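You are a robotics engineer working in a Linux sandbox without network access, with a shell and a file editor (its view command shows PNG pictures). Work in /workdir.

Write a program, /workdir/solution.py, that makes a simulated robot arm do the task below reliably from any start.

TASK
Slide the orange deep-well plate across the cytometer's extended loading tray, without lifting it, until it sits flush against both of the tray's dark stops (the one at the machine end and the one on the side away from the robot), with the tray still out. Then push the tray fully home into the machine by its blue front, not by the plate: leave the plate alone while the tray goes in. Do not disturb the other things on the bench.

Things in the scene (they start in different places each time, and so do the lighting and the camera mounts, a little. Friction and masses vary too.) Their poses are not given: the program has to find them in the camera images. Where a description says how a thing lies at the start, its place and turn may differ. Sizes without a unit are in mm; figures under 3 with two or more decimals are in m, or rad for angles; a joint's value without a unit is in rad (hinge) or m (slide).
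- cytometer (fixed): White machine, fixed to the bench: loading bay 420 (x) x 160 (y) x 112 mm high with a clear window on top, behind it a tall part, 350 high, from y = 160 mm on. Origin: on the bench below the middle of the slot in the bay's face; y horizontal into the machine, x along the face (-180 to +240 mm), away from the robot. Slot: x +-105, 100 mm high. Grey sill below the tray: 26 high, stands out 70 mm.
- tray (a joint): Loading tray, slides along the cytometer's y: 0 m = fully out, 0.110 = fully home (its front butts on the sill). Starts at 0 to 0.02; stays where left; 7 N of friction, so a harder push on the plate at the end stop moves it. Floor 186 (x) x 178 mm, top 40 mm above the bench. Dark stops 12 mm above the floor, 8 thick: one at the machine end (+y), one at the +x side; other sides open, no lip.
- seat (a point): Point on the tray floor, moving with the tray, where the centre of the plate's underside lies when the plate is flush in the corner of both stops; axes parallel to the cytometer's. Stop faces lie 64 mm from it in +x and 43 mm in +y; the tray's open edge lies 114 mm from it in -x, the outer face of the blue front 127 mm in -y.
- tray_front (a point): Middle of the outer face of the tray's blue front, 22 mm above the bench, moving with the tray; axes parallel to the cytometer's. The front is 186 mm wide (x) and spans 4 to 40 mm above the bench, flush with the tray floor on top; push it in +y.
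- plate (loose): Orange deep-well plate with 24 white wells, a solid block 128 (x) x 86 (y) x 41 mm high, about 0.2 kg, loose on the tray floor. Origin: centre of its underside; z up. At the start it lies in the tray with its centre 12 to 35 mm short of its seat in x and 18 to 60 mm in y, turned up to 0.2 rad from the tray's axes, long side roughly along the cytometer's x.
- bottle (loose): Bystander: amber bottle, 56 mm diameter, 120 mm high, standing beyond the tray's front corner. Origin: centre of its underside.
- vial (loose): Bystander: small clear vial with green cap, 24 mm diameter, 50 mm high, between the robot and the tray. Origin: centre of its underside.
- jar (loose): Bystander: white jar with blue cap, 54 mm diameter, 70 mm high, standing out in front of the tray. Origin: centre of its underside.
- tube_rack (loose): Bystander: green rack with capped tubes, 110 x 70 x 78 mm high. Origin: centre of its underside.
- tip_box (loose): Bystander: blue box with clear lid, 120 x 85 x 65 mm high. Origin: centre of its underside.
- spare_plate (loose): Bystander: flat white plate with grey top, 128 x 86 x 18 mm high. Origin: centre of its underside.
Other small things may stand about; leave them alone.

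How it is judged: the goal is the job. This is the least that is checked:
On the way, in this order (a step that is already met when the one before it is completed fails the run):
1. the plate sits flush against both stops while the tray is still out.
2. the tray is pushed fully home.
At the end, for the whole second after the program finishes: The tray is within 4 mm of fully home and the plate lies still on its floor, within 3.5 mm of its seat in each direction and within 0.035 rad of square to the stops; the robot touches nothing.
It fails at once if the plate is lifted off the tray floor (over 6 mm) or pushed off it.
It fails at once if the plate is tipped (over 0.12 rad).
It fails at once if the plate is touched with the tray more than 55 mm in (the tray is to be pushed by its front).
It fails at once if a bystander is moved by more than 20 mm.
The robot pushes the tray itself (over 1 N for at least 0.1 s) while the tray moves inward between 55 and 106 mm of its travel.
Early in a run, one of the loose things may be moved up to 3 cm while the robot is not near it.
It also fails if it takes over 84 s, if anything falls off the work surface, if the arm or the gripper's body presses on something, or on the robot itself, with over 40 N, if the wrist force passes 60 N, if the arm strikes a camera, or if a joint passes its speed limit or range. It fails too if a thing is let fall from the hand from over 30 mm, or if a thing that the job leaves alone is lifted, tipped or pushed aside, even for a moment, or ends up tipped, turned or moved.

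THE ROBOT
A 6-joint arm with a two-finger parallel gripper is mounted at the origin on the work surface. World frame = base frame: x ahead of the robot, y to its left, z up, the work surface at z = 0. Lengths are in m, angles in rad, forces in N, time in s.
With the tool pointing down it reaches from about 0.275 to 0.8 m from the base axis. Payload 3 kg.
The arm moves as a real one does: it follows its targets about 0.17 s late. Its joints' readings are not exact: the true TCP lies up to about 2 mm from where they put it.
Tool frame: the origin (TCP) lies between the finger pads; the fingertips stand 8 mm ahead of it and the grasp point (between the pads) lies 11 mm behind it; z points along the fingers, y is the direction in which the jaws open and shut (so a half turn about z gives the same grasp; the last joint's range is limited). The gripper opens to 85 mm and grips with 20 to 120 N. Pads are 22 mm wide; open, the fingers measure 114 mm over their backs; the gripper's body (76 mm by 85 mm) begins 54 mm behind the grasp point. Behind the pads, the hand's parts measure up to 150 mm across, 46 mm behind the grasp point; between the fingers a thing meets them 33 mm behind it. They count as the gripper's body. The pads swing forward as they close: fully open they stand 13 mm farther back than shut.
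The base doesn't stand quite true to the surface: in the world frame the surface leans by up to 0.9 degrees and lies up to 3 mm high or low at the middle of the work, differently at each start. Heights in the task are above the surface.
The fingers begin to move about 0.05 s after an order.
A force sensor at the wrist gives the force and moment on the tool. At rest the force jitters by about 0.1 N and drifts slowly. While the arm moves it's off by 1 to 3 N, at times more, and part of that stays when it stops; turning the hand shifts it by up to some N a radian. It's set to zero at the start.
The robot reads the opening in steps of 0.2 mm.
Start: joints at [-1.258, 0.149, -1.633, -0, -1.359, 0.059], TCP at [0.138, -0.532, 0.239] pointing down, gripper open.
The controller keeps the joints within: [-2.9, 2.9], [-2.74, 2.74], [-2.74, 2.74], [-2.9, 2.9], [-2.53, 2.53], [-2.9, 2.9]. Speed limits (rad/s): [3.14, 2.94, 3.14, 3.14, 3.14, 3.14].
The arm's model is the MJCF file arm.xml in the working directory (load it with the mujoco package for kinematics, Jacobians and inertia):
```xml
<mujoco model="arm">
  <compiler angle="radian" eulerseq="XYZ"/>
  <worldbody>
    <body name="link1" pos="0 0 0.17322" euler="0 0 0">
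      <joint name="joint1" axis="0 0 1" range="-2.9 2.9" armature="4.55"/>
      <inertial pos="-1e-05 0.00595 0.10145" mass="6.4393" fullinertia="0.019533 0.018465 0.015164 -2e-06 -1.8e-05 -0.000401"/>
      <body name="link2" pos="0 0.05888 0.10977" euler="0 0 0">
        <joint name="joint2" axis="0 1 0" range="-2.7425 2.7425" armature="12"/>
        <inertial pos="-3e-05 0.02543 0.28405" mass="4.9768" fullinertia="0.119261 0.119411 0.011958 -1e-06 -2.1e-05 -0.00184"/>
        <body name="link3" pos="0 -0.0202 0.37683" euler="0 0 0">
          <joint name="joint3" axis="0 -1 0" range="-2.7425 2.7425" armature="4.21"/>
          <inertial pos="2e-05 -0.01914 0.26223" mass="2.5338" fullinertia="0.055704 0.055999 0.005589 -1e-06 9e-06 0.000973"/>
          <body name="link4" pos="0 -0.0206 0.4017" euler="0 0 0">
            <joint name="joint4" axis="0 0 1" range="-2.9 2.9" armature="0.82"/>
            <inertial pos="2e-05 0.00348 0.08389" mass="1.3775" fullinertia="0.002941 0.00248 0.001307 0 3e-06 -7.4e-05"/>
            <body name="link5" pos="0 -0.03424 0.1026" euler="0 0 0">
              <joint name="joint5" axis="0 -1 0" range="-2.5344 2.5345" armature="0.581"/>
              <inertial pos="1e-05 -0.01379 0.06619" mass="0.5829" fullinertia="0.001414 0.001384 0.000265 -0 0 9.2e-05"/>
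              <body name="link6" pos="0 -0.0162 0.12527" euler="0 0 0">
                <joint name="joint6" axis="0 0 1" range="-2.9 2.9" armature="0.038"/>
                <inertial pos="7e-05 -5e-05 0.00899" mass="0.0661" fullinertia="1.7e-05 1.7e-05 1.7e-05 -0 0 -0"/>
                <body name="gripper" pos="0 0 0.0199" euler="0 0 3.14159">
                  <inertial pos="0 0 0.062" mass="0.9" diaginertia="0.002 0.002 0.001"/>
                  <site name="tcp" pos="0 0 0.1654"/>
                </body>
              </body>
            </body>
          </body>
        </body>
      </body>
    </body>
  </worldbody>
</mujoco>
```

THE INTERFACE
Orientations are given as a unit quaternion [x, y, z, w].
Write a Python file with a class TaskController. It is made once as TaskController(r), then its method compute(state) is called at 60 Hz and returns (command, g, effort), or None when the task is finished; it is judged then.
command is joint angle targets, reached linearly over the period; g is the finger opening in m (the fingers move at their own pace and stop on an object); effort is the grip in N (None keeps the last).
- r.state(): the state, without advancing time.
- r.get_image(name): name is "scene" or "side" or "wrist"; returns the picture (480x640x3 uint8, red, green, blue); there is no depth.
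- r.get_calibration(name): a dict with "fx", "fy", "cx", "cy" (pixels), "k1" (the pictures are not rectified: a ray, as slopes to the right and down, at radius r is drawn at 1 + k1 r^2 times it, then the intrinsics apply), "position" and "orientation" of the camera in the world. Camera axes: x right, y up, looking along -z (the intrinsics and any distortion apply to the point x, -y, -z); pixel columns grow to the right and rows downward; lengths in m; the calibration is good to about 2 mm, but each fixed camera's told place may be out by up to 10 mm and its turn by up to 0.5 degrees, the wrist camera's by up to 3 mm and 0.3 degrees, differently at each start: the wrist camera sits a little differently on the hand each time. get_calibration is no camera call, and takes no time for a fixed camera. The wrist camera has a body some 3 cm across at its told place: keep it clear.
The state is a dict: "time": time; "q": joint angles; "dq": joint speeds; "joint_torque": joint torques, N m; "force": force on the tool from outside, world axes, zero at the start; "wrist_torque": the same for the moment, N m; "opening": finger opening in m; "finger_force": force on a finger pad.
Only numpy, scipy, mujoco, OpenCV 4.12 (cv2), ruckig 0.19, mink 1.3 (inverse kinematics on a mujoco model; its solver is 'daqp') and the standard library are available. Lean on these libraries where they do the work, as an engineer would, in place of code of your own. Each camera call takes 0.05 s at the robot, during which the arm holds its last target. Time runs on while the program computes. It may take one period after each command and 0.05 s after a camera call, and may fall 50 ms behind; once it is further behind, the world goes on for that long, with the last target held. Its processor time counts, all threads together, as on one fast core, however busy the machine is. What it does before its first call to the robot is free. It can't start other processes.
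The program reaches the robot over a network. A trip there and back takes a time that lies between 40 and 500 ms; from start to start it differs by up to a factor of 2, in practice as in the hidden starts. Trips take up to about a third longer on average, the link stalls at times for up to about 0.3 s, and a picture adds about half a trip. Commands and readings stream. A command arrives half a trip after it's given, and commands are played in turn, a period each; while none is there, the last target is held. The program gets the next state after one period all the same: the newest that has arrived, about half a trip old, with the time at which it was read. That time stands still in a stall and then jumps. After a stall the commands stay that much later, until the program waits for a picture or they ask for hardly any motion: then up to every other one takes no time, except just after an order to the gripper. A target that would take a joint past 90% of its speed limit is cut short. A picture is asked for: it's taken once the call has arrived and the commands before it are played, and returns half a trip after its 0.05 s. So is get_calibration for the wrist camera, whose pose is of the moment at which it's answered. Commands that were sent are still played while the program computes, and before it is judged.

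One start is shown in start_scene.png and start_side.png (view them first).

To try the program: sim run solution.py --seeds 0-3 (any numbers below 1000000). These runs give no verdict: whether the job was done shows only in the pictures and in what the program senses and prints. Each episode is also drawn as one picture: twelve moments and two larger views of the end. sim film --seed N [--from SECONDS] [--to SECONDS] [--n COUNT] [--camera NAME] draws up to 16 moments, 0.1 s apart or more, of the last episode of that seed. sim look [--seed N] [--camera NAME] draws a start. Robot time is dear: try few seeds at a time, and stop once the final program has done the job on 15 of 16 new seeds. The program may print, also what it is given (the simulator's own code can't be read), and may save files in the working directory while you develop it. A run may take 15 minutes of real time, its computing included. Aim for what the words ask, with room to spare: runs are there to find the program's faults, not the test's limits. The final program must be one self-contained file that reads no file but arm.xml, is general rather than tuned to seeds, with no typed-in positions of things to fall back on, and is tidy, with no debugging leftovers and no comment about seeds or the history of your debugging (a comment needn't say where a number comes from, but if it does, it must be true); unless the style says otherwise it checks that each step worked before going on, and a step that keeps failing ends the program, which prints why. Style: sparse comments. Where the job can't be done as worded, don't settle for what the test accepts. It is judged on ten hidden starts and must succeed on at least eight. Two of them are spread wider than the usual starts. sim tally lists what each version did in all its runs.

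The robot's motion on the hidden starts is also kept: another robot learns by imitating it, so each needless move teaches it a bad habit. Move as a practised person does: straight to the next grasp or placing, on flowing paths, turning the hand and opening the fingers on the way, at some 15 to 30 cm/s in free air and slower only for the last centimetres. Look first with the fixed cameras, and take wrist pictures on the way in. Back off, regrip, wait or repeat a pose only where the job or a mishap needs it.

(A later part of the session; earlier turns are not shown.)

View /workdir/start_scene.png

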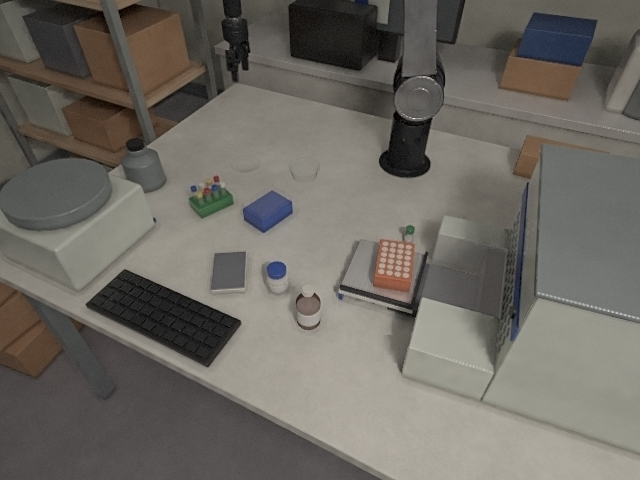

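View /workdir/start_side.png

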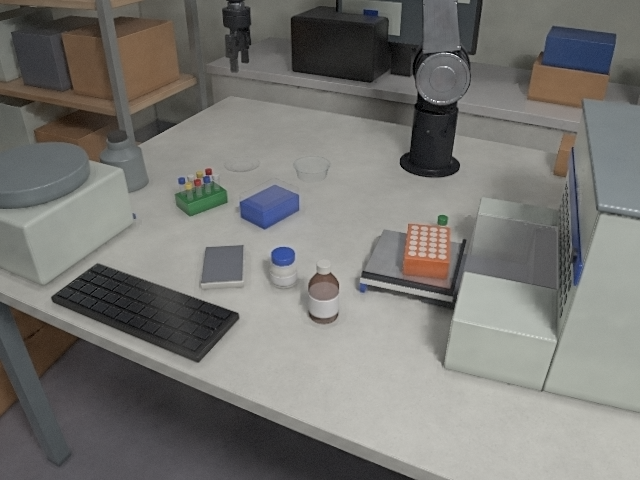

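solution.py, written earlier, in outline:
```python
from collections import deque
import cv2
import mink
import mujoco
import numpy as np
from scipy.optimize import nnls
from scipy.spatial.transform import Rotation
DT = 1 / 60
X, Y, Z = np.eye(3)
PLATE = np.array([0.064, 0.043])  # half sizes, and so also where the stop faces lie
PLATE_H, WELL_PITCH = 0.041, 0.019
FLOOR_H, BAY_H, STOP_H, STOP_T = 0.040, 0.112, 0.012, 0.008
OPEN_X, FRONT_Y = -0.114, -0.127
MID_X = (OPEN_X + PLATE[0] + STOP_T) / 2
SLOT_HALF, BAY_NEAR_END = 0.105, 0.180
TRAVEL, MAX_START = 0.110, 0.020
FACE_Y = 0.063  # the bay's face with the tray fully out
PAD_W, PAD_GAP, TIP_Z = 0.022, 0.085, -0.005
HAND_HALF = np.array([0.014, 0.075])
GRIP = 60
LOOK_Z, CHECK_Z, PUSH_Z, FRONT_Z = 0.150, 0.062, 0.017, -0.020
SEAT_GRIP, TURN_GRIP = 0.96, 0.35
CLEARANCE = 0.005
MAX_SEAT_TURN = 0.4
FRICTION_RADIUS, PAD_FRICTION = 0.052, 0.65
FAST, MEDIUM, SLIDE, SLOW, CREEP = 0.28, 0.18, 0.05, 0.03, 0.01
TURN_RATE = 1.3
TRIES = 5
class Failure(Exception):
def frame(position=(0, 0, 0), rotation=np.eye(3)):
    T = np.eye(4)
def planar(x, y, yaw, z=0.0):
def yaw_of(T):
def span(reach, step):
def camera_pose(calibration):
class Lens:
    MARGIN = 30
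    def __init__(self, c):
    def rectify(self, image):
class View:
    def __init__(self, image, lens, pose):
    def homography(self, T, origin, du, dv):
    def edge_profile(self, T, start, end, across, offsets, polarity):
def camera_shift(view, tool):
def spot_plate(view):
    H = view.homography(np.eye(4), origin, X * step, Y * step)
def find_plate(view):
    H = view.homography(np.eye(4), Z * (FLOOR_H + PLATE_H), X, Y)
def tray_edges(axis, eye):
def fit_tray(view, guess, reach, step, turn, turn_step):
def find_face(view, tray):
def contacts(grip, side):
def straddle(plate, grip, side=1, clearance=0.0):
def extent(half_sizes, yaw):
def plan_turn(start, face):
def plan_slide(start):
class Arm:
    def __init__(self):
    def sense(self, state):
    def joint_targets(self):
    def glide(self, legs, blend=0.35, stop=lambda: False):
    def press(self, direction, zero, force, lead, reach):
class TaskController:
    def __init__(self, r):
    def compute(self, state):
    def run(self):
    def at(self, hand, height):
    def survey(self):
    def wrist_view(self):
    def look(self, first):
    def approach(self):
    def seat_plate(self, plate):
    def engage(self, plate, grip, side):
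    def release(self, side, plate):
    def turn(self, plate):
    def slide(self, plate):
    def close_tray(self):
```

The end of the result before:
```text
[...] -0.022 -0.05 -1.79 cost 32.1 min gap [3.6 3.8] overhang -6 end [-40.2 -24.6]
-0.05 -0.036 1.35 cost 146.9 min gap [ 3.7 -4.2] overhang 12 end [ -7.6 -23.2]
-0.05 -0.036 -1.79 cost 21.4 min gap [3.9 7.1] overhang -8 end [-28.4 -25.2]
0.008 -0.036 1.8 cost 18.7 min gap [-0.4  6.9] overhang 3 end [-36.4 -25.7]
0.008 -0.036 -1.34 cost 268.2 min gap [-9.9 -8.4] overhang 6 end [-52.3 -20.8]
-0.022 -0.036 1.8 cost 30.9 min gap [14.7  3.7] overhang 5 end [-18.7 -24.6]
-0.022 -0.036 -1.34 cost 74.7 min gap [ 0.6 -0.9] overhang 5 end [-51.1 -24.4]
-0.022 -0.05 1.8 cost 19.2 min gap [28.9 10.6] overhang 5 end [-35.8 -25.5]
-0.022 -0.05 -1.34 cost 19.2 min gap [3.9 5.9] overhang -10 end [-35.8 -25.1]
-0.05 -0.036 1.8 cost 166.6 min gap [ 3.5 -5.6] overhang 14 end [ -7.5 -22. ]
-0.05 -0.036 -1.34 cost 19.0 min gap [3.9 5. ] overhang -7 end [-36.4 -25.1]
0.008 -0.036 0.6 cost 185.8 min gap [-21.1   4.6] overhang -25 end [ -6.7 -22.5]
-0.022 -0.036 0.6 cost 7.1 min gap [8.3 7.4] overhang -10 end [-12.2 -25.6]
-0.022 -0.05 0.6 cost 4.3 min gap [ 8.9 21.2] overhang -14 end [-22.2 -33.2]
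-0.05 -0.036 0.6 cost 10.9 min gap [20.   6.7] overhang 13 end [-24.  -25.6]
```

```bash
cd /workdir; sed -i "s#s.name='/workdir/data/run%03d.pkl'.*#s.name='/workdir/data/run%d_%d.pkl'%(int(time.time())%1000000,os.getpid()*1000%997+int.from_bytes(os.urandom(2)))#" dev/rec.py; sim run dev/rec.py --seeds 2-2; sim run dev/rec.py --seeds 6-7
```

```text
seed 2: ran (24.14 s)
  peaks (forces smoothed over 0.04 s; joint_speed as a share of its limit): {'wrist_N': 24.57, 'joint_speed': 0.51}
  printed:
    4.15 look 1 plate [-24.1 -27.4  -1.3] tray in 19.5 dtray [-7.8 17.5 -1.4] True v 0.032 plate moved [-31.9  -9.9]
    6.64-10.54 press False at [-3.2  3.8] F [-0.6 -1.7  2.5]
    10.54-11.22 press True at [-1.3  5. ] F [-6.6 -1.6  5.4]
    12.07 look 1 plate [0.9 1.3 0. ] tray in 23.0 dtray [-1.8  3.5 -0.2] True v 0.015
    13.47-14.82 press True at [-3.2  2. ] F [-3.8 -3.8 -0.6]
    14.82-14.98 press True at [-3.1  2.3] F [-6.1 -6.8 -0.3]
    15.80 look 1 plate [ 0.3  1.4 -0.1] tray in 23.9 dtray [-0.1  0.8  0.1] True v 0.026
    18.74-20.34 press True at [-0.7 85.6] F [ 0.3 -8.7  2.3]
    21.39 done /workdir/data/run220895_32757.pkl
seed 2 drawn, picture: /workdir/pics/film_17_2.png
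1 run
seed 6: ran (18.14 s)
  peaks (forces smoothed over 0.04 s; joint_speed as a share of its limit): {'wrist_N': 22.7, 'joint_speed': 0.51}
  printed:
    3.98 look 2 plate [-20.7 -44.8   4.1] tray in 19.0 dtray [-2.2 43.8 -1.8] True v 0.014 plate moved [-22.8  -1. ]
    7.15-8.03 press True at [-3.   1.2] F [ 0.9 -3.5  0.5]
    8.03-8.53 press True at [-2.3  2.1] F [-6.4 -6.2  4.3]
    9.38 look 1 plate [ 0.5  1.  -0.1] tray in 18.6 dtray [-0.8 -0.4  0. ] True v 0.022
    12.42-13.98 press True at [-1.6 91.7] F [ 0.3 -8.4  1.4]
    15.03 done /workdir/data/run220913_61229.pkl
seed 7: ran (26.19 s)
  peaks (forces smoothed over 0.04 s; joint_speed as a share of its limit): {'wrist_N': 24.55, 'joint_speed': 0.54}
  printed:
    3.70 look 1 plate [-28.  -39.6  74.1] tray in 4.5 dtray [15.  34.4 -0.5] True v 0.047 plate moved [-13.   -5.2]
    8.56 look 2 plate [-39.3 -13.6  10.2] tray in 2.0 dtray [-0.6 -2.5 -0.3] True v 0.021
    10.88-11.63 press True at [-2.8  0.5] F [ 1.3 -3.5  0.2]
    11.63-12.50 press True at [-0.3  2.3] F [-6.1 -7.   6.1]
    13.34 look 1 plate [1.2 2.2 0.1] tray in 1.9 dtray [-1.  -0.1 -0.2] True v 0.029
    14.77-16.11 press True at [-2.8  2.8] F [-2.7 -3.  -0. ]
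    16.11-16.39 press True at [-2.6  4.1] F [-6.3 -7.1  0.1]
    17.21 look 1 plate [0.3 0.7 0.2] tray in 5.5 dtray [-0.   3.6 -0. ] True v 0.020
    20.25-22.45 press True at [ -2.1 100.9] F [ 2.  -8.2  2. ]
    23.50 done /workdir/data/run220913_2269.pkl
seed 6 drawn, picture: /workdir/pics/film_19_6.png
seed 7 drawn, picture: /workdir/pics/film_19_7.png
2 run
```

View /workdir/pics/film_19_7.png

```bash
cd /workdir; cat > dev/show.py <<'E'
import sys,pickle,glob; sys.path.insert(0,'/workdir')
import os; os.chdir('/workdir')
from solution import *
np.set_printoptions(precision=1,suppress=True,linewidth=160)
arm=Arm()
def views(f):
    r=pickle.load(open(f,'rb')); L=Lens(r['cal']['wrist']); out=[]
    for l in r['looks']:
        p=r['pics'][l['pic']]; arm.sense(p['st']); out.append((View(p['im'],L,arm.tool@l['mount']),np.nan_to_num(L.rectify(p['im'])).astype(np.uint8),l))
    return r,L,out
def draw(v,im,T,face):
    im=im.copy(); E=[e[:2] for ax in(0,1) for e in tray_edges(ax,np.linalg.solve(T,v.pose)[:2,3])]
    c=[np.array([MID_X-x,face,z-FLOOR_H]) for x,z in((.18,0),(.105,0),(.105,.112),(.18,.112))]; E+=list(zip(c,c[1:]))
    for a,b in E:
        for t in np.linspace(0,1,int(np.linalg.norm(b-a)/.015)+2):
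            p=v.homography(T,a+(b-a)*t,X,Y)[:,2]; cv2.circle(im,tuple(np.round(p[:2]/p[2]*8).astype(int)),8,(0,255,0),-1,cv2.LINE_AA,3)
    return im
if __name__=='__main__':
    rows=[]
    for f in sys.argv[1:]:
        r,L,vs=views(f); row=[draw(v,im,l['tray'],l['face']) for v,im,l in vs][:2]
        row.append(np.nan_to_num(L.rectify(r['pics'][-1]['im'])).astype(np.uint8)); rows.append(np.hstack(row))
    cv2.imwrite('pics/o.png',np.vstack(rows)[...,::-1])
E
python dev/show.py $(ls data/run*.pkl)
```

View /workdir/pics/o.png

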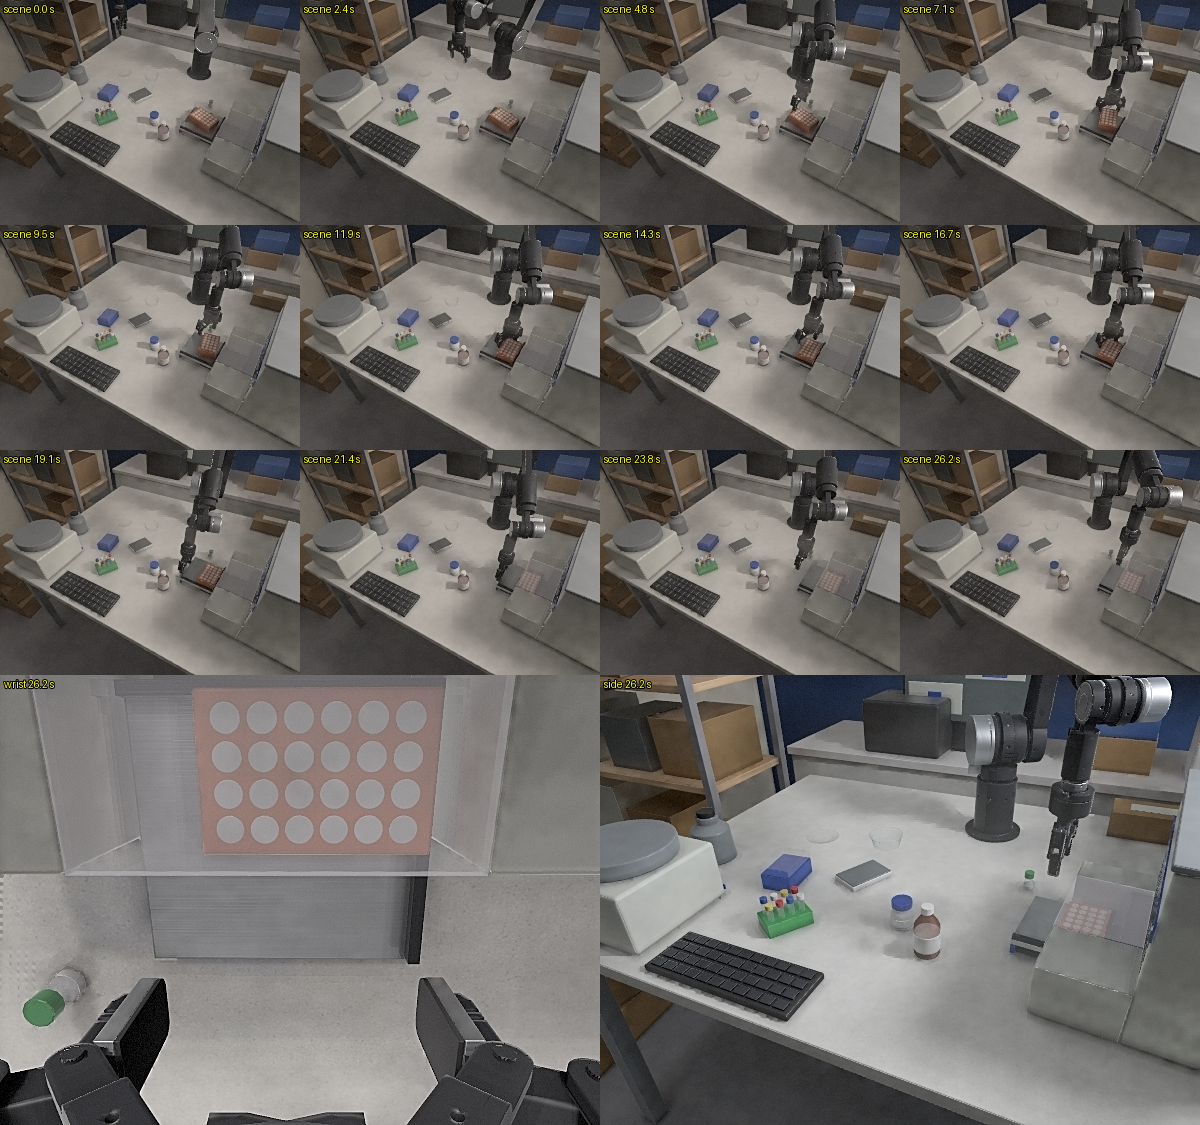

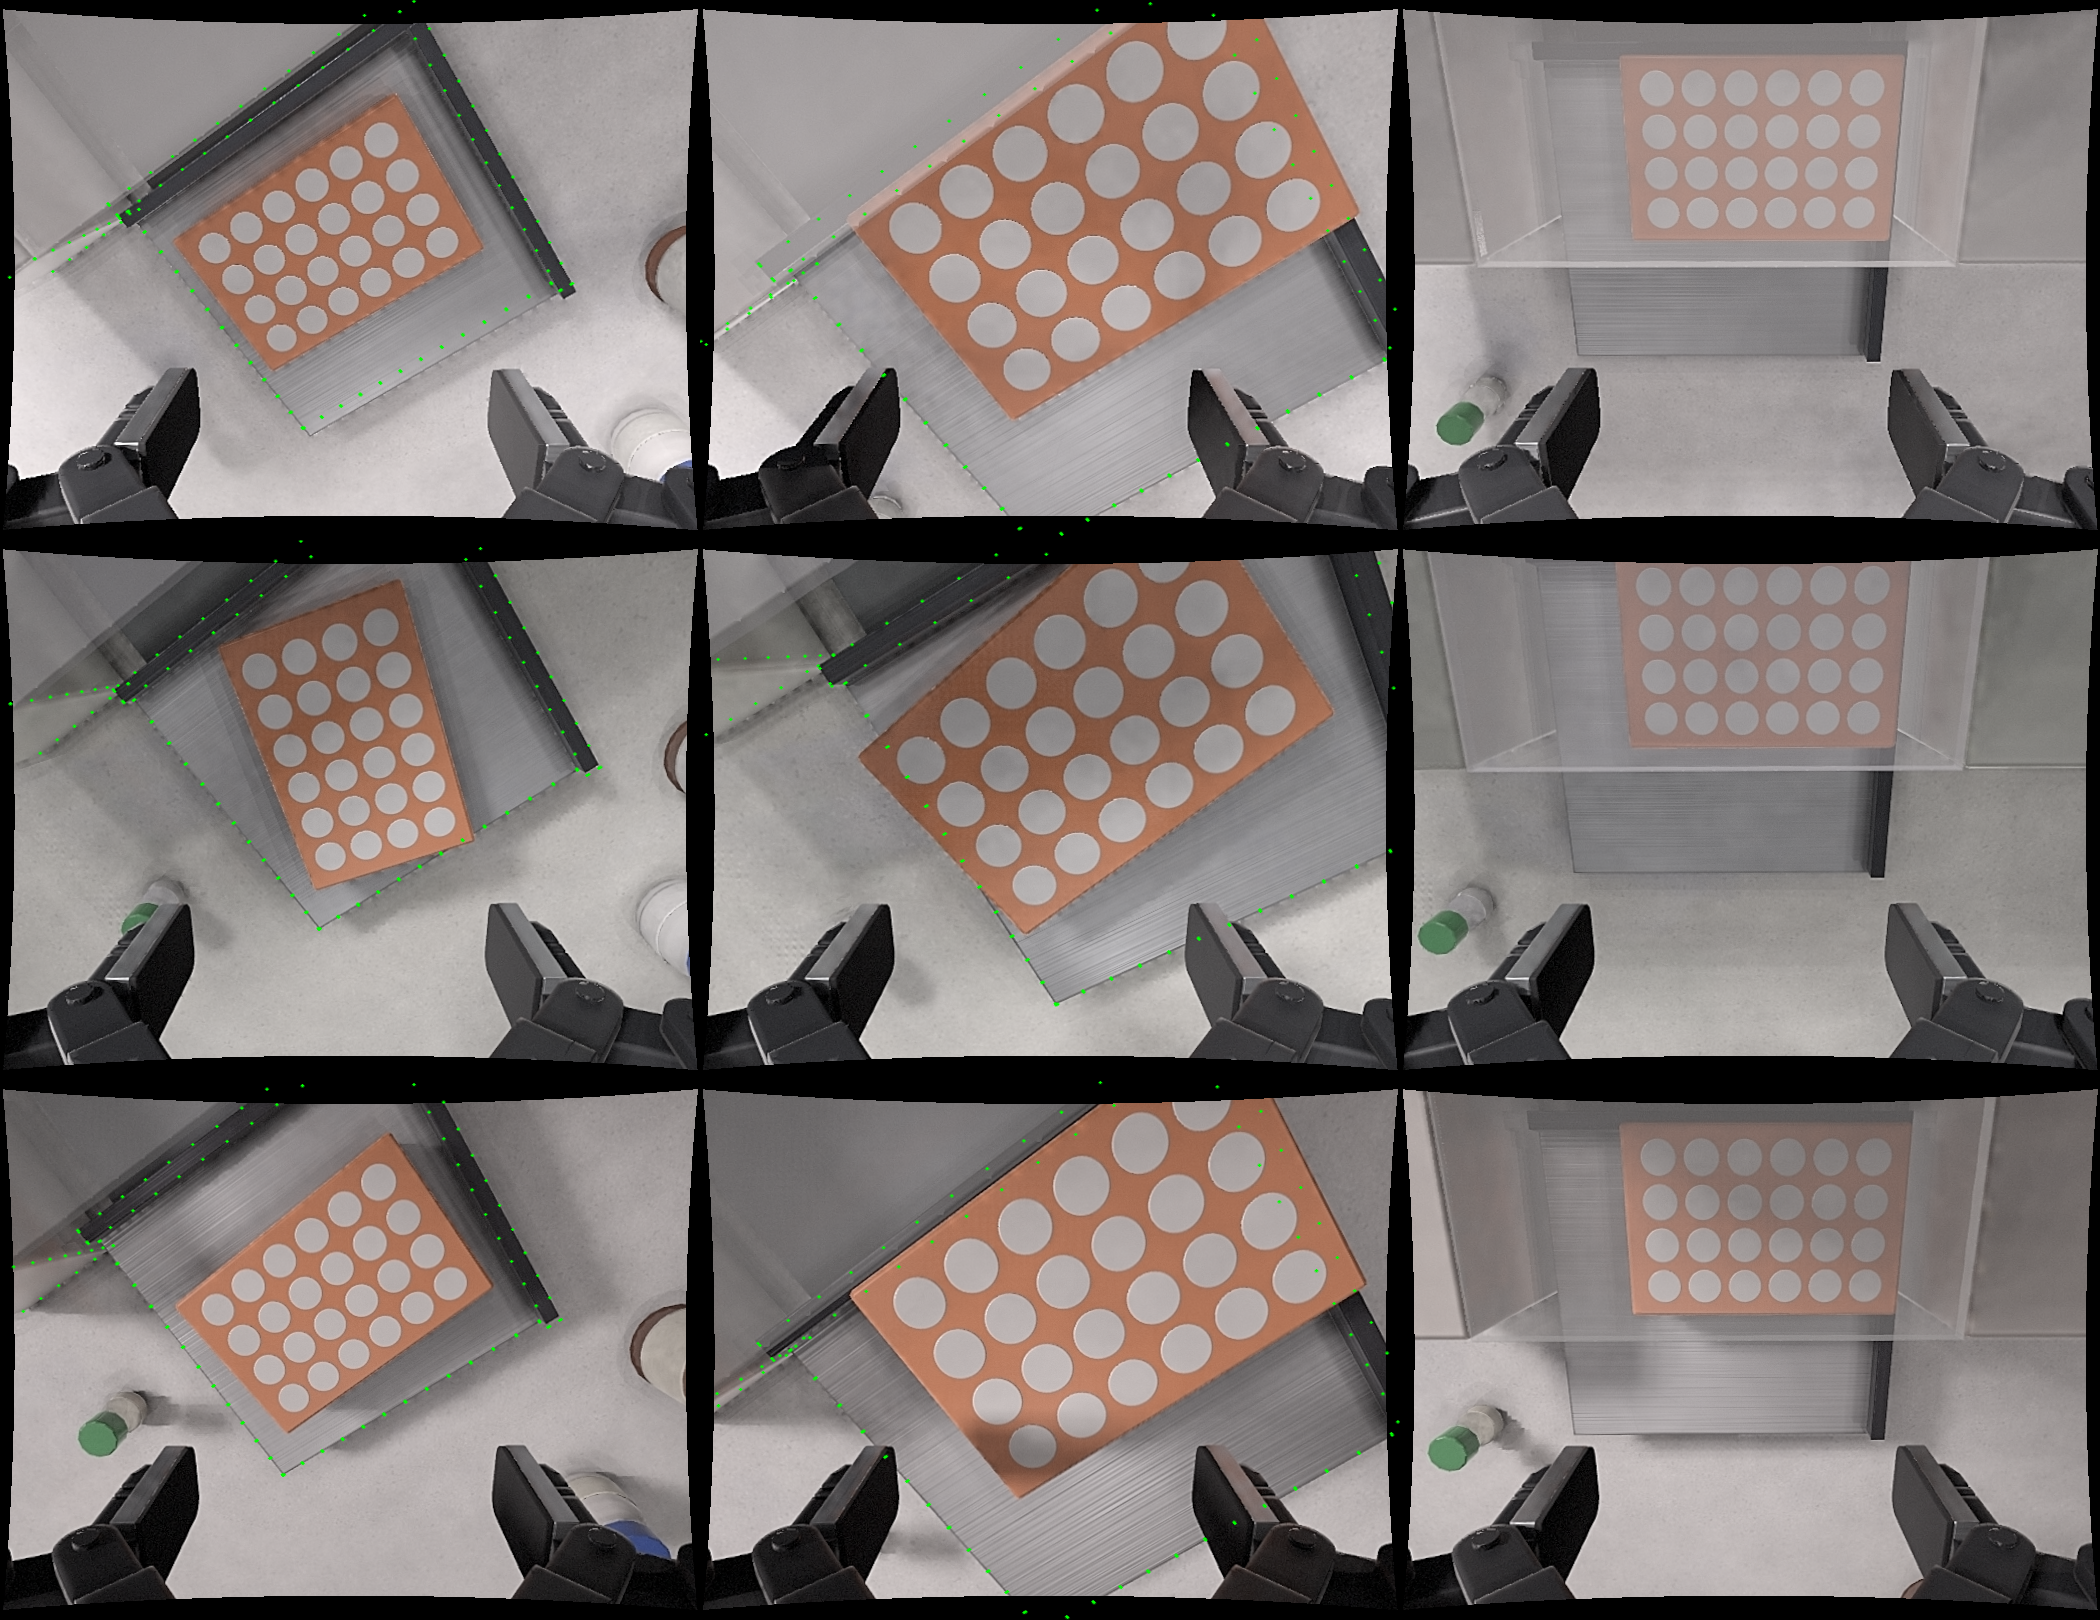

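```bash
cd /workdir; cat > dev/t9.py <<'E'
from show import *
items=[]
for f in sorted(glob.glob('data/run*.pkl')):
    r,L,vs=views(f)
    for v,im,l in vs:
        if np.abs(l['plate']).max()<.01: items.append((v,im,l['tray']))
for k in (2,3):
    log,pics=pickle.load(open('data/exp%d.pkl'%k,'rb')); p=pics[3]; arm.sense(p['b']); c=p['cal']; L=Lens(c); v=View(p['im'],L,camera_pose(c)); v.pose[:3,3]+=arm.tool[:3,:3]@camera_shift(v,arm.tool); items.append((v,np.nan_to_num(L.rectify(p['im'])).astype(np.uint8),np.eye(4)))
rows=[]
for v,rgb,T0 in items:
    T=find_plate(v)
    if T[0,0]<0: T=T@planar(0,0,np.pi)
    print(np.degrees(T[:2,2]),np.degrees(T0[:2,2]),(T[2,3]-T0[2,3])*1e3); row=[]
    S=[(np.array([a,-.135,z]),X,Y*.19) for a,z in((-.114,0),(.068,.012))]+[(np.array([-.12,a,z]),Y,X*.2) for a,z in((-.127,0),(.047,.012))]
    for o,ac,al in S:
        H=v.homography(T,o-ac*.0075,ac*.00005,al/260)
        im=cv2.warpPerspective(rgb,H,(300,260),flags=cv2.INTER_CUBIC|cv2.WARP_INVERSE_MAP)
        for u in range(10,300,20): im[:(20 if u in(70,150,230) else 6),u]=(255,0,0)
        im[::10,150]=(255,0,0); im[:,0]=255; row.append(im)
    rows.append(np.hstack(row))
cv2.imwrite('pics/o.png',np.vstack(rows)[...,::-1])
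E
python dev/t9.py
```

View /workdir/pics/o.png

```text
[-0.5 -0.4] [-0.3 -0.3] 2.655309713133866
[-0.5 -0.4] [-0.3 -0.3] 2.7159161839314523
[-0.6 -0.5] [-0.5 -0.5] 2.8649870414366174
[-0.5 -0.4] [-0.5 -0.5] 1.544533377042391
[ 0.6 -0. ] [ 0.6 -0. ] 1.7779350017872244
[-0.3 -0.7] [0. 0.] 42.66768159754543
[0.4 0.3] [0. 0.] 41.31721931558596
```

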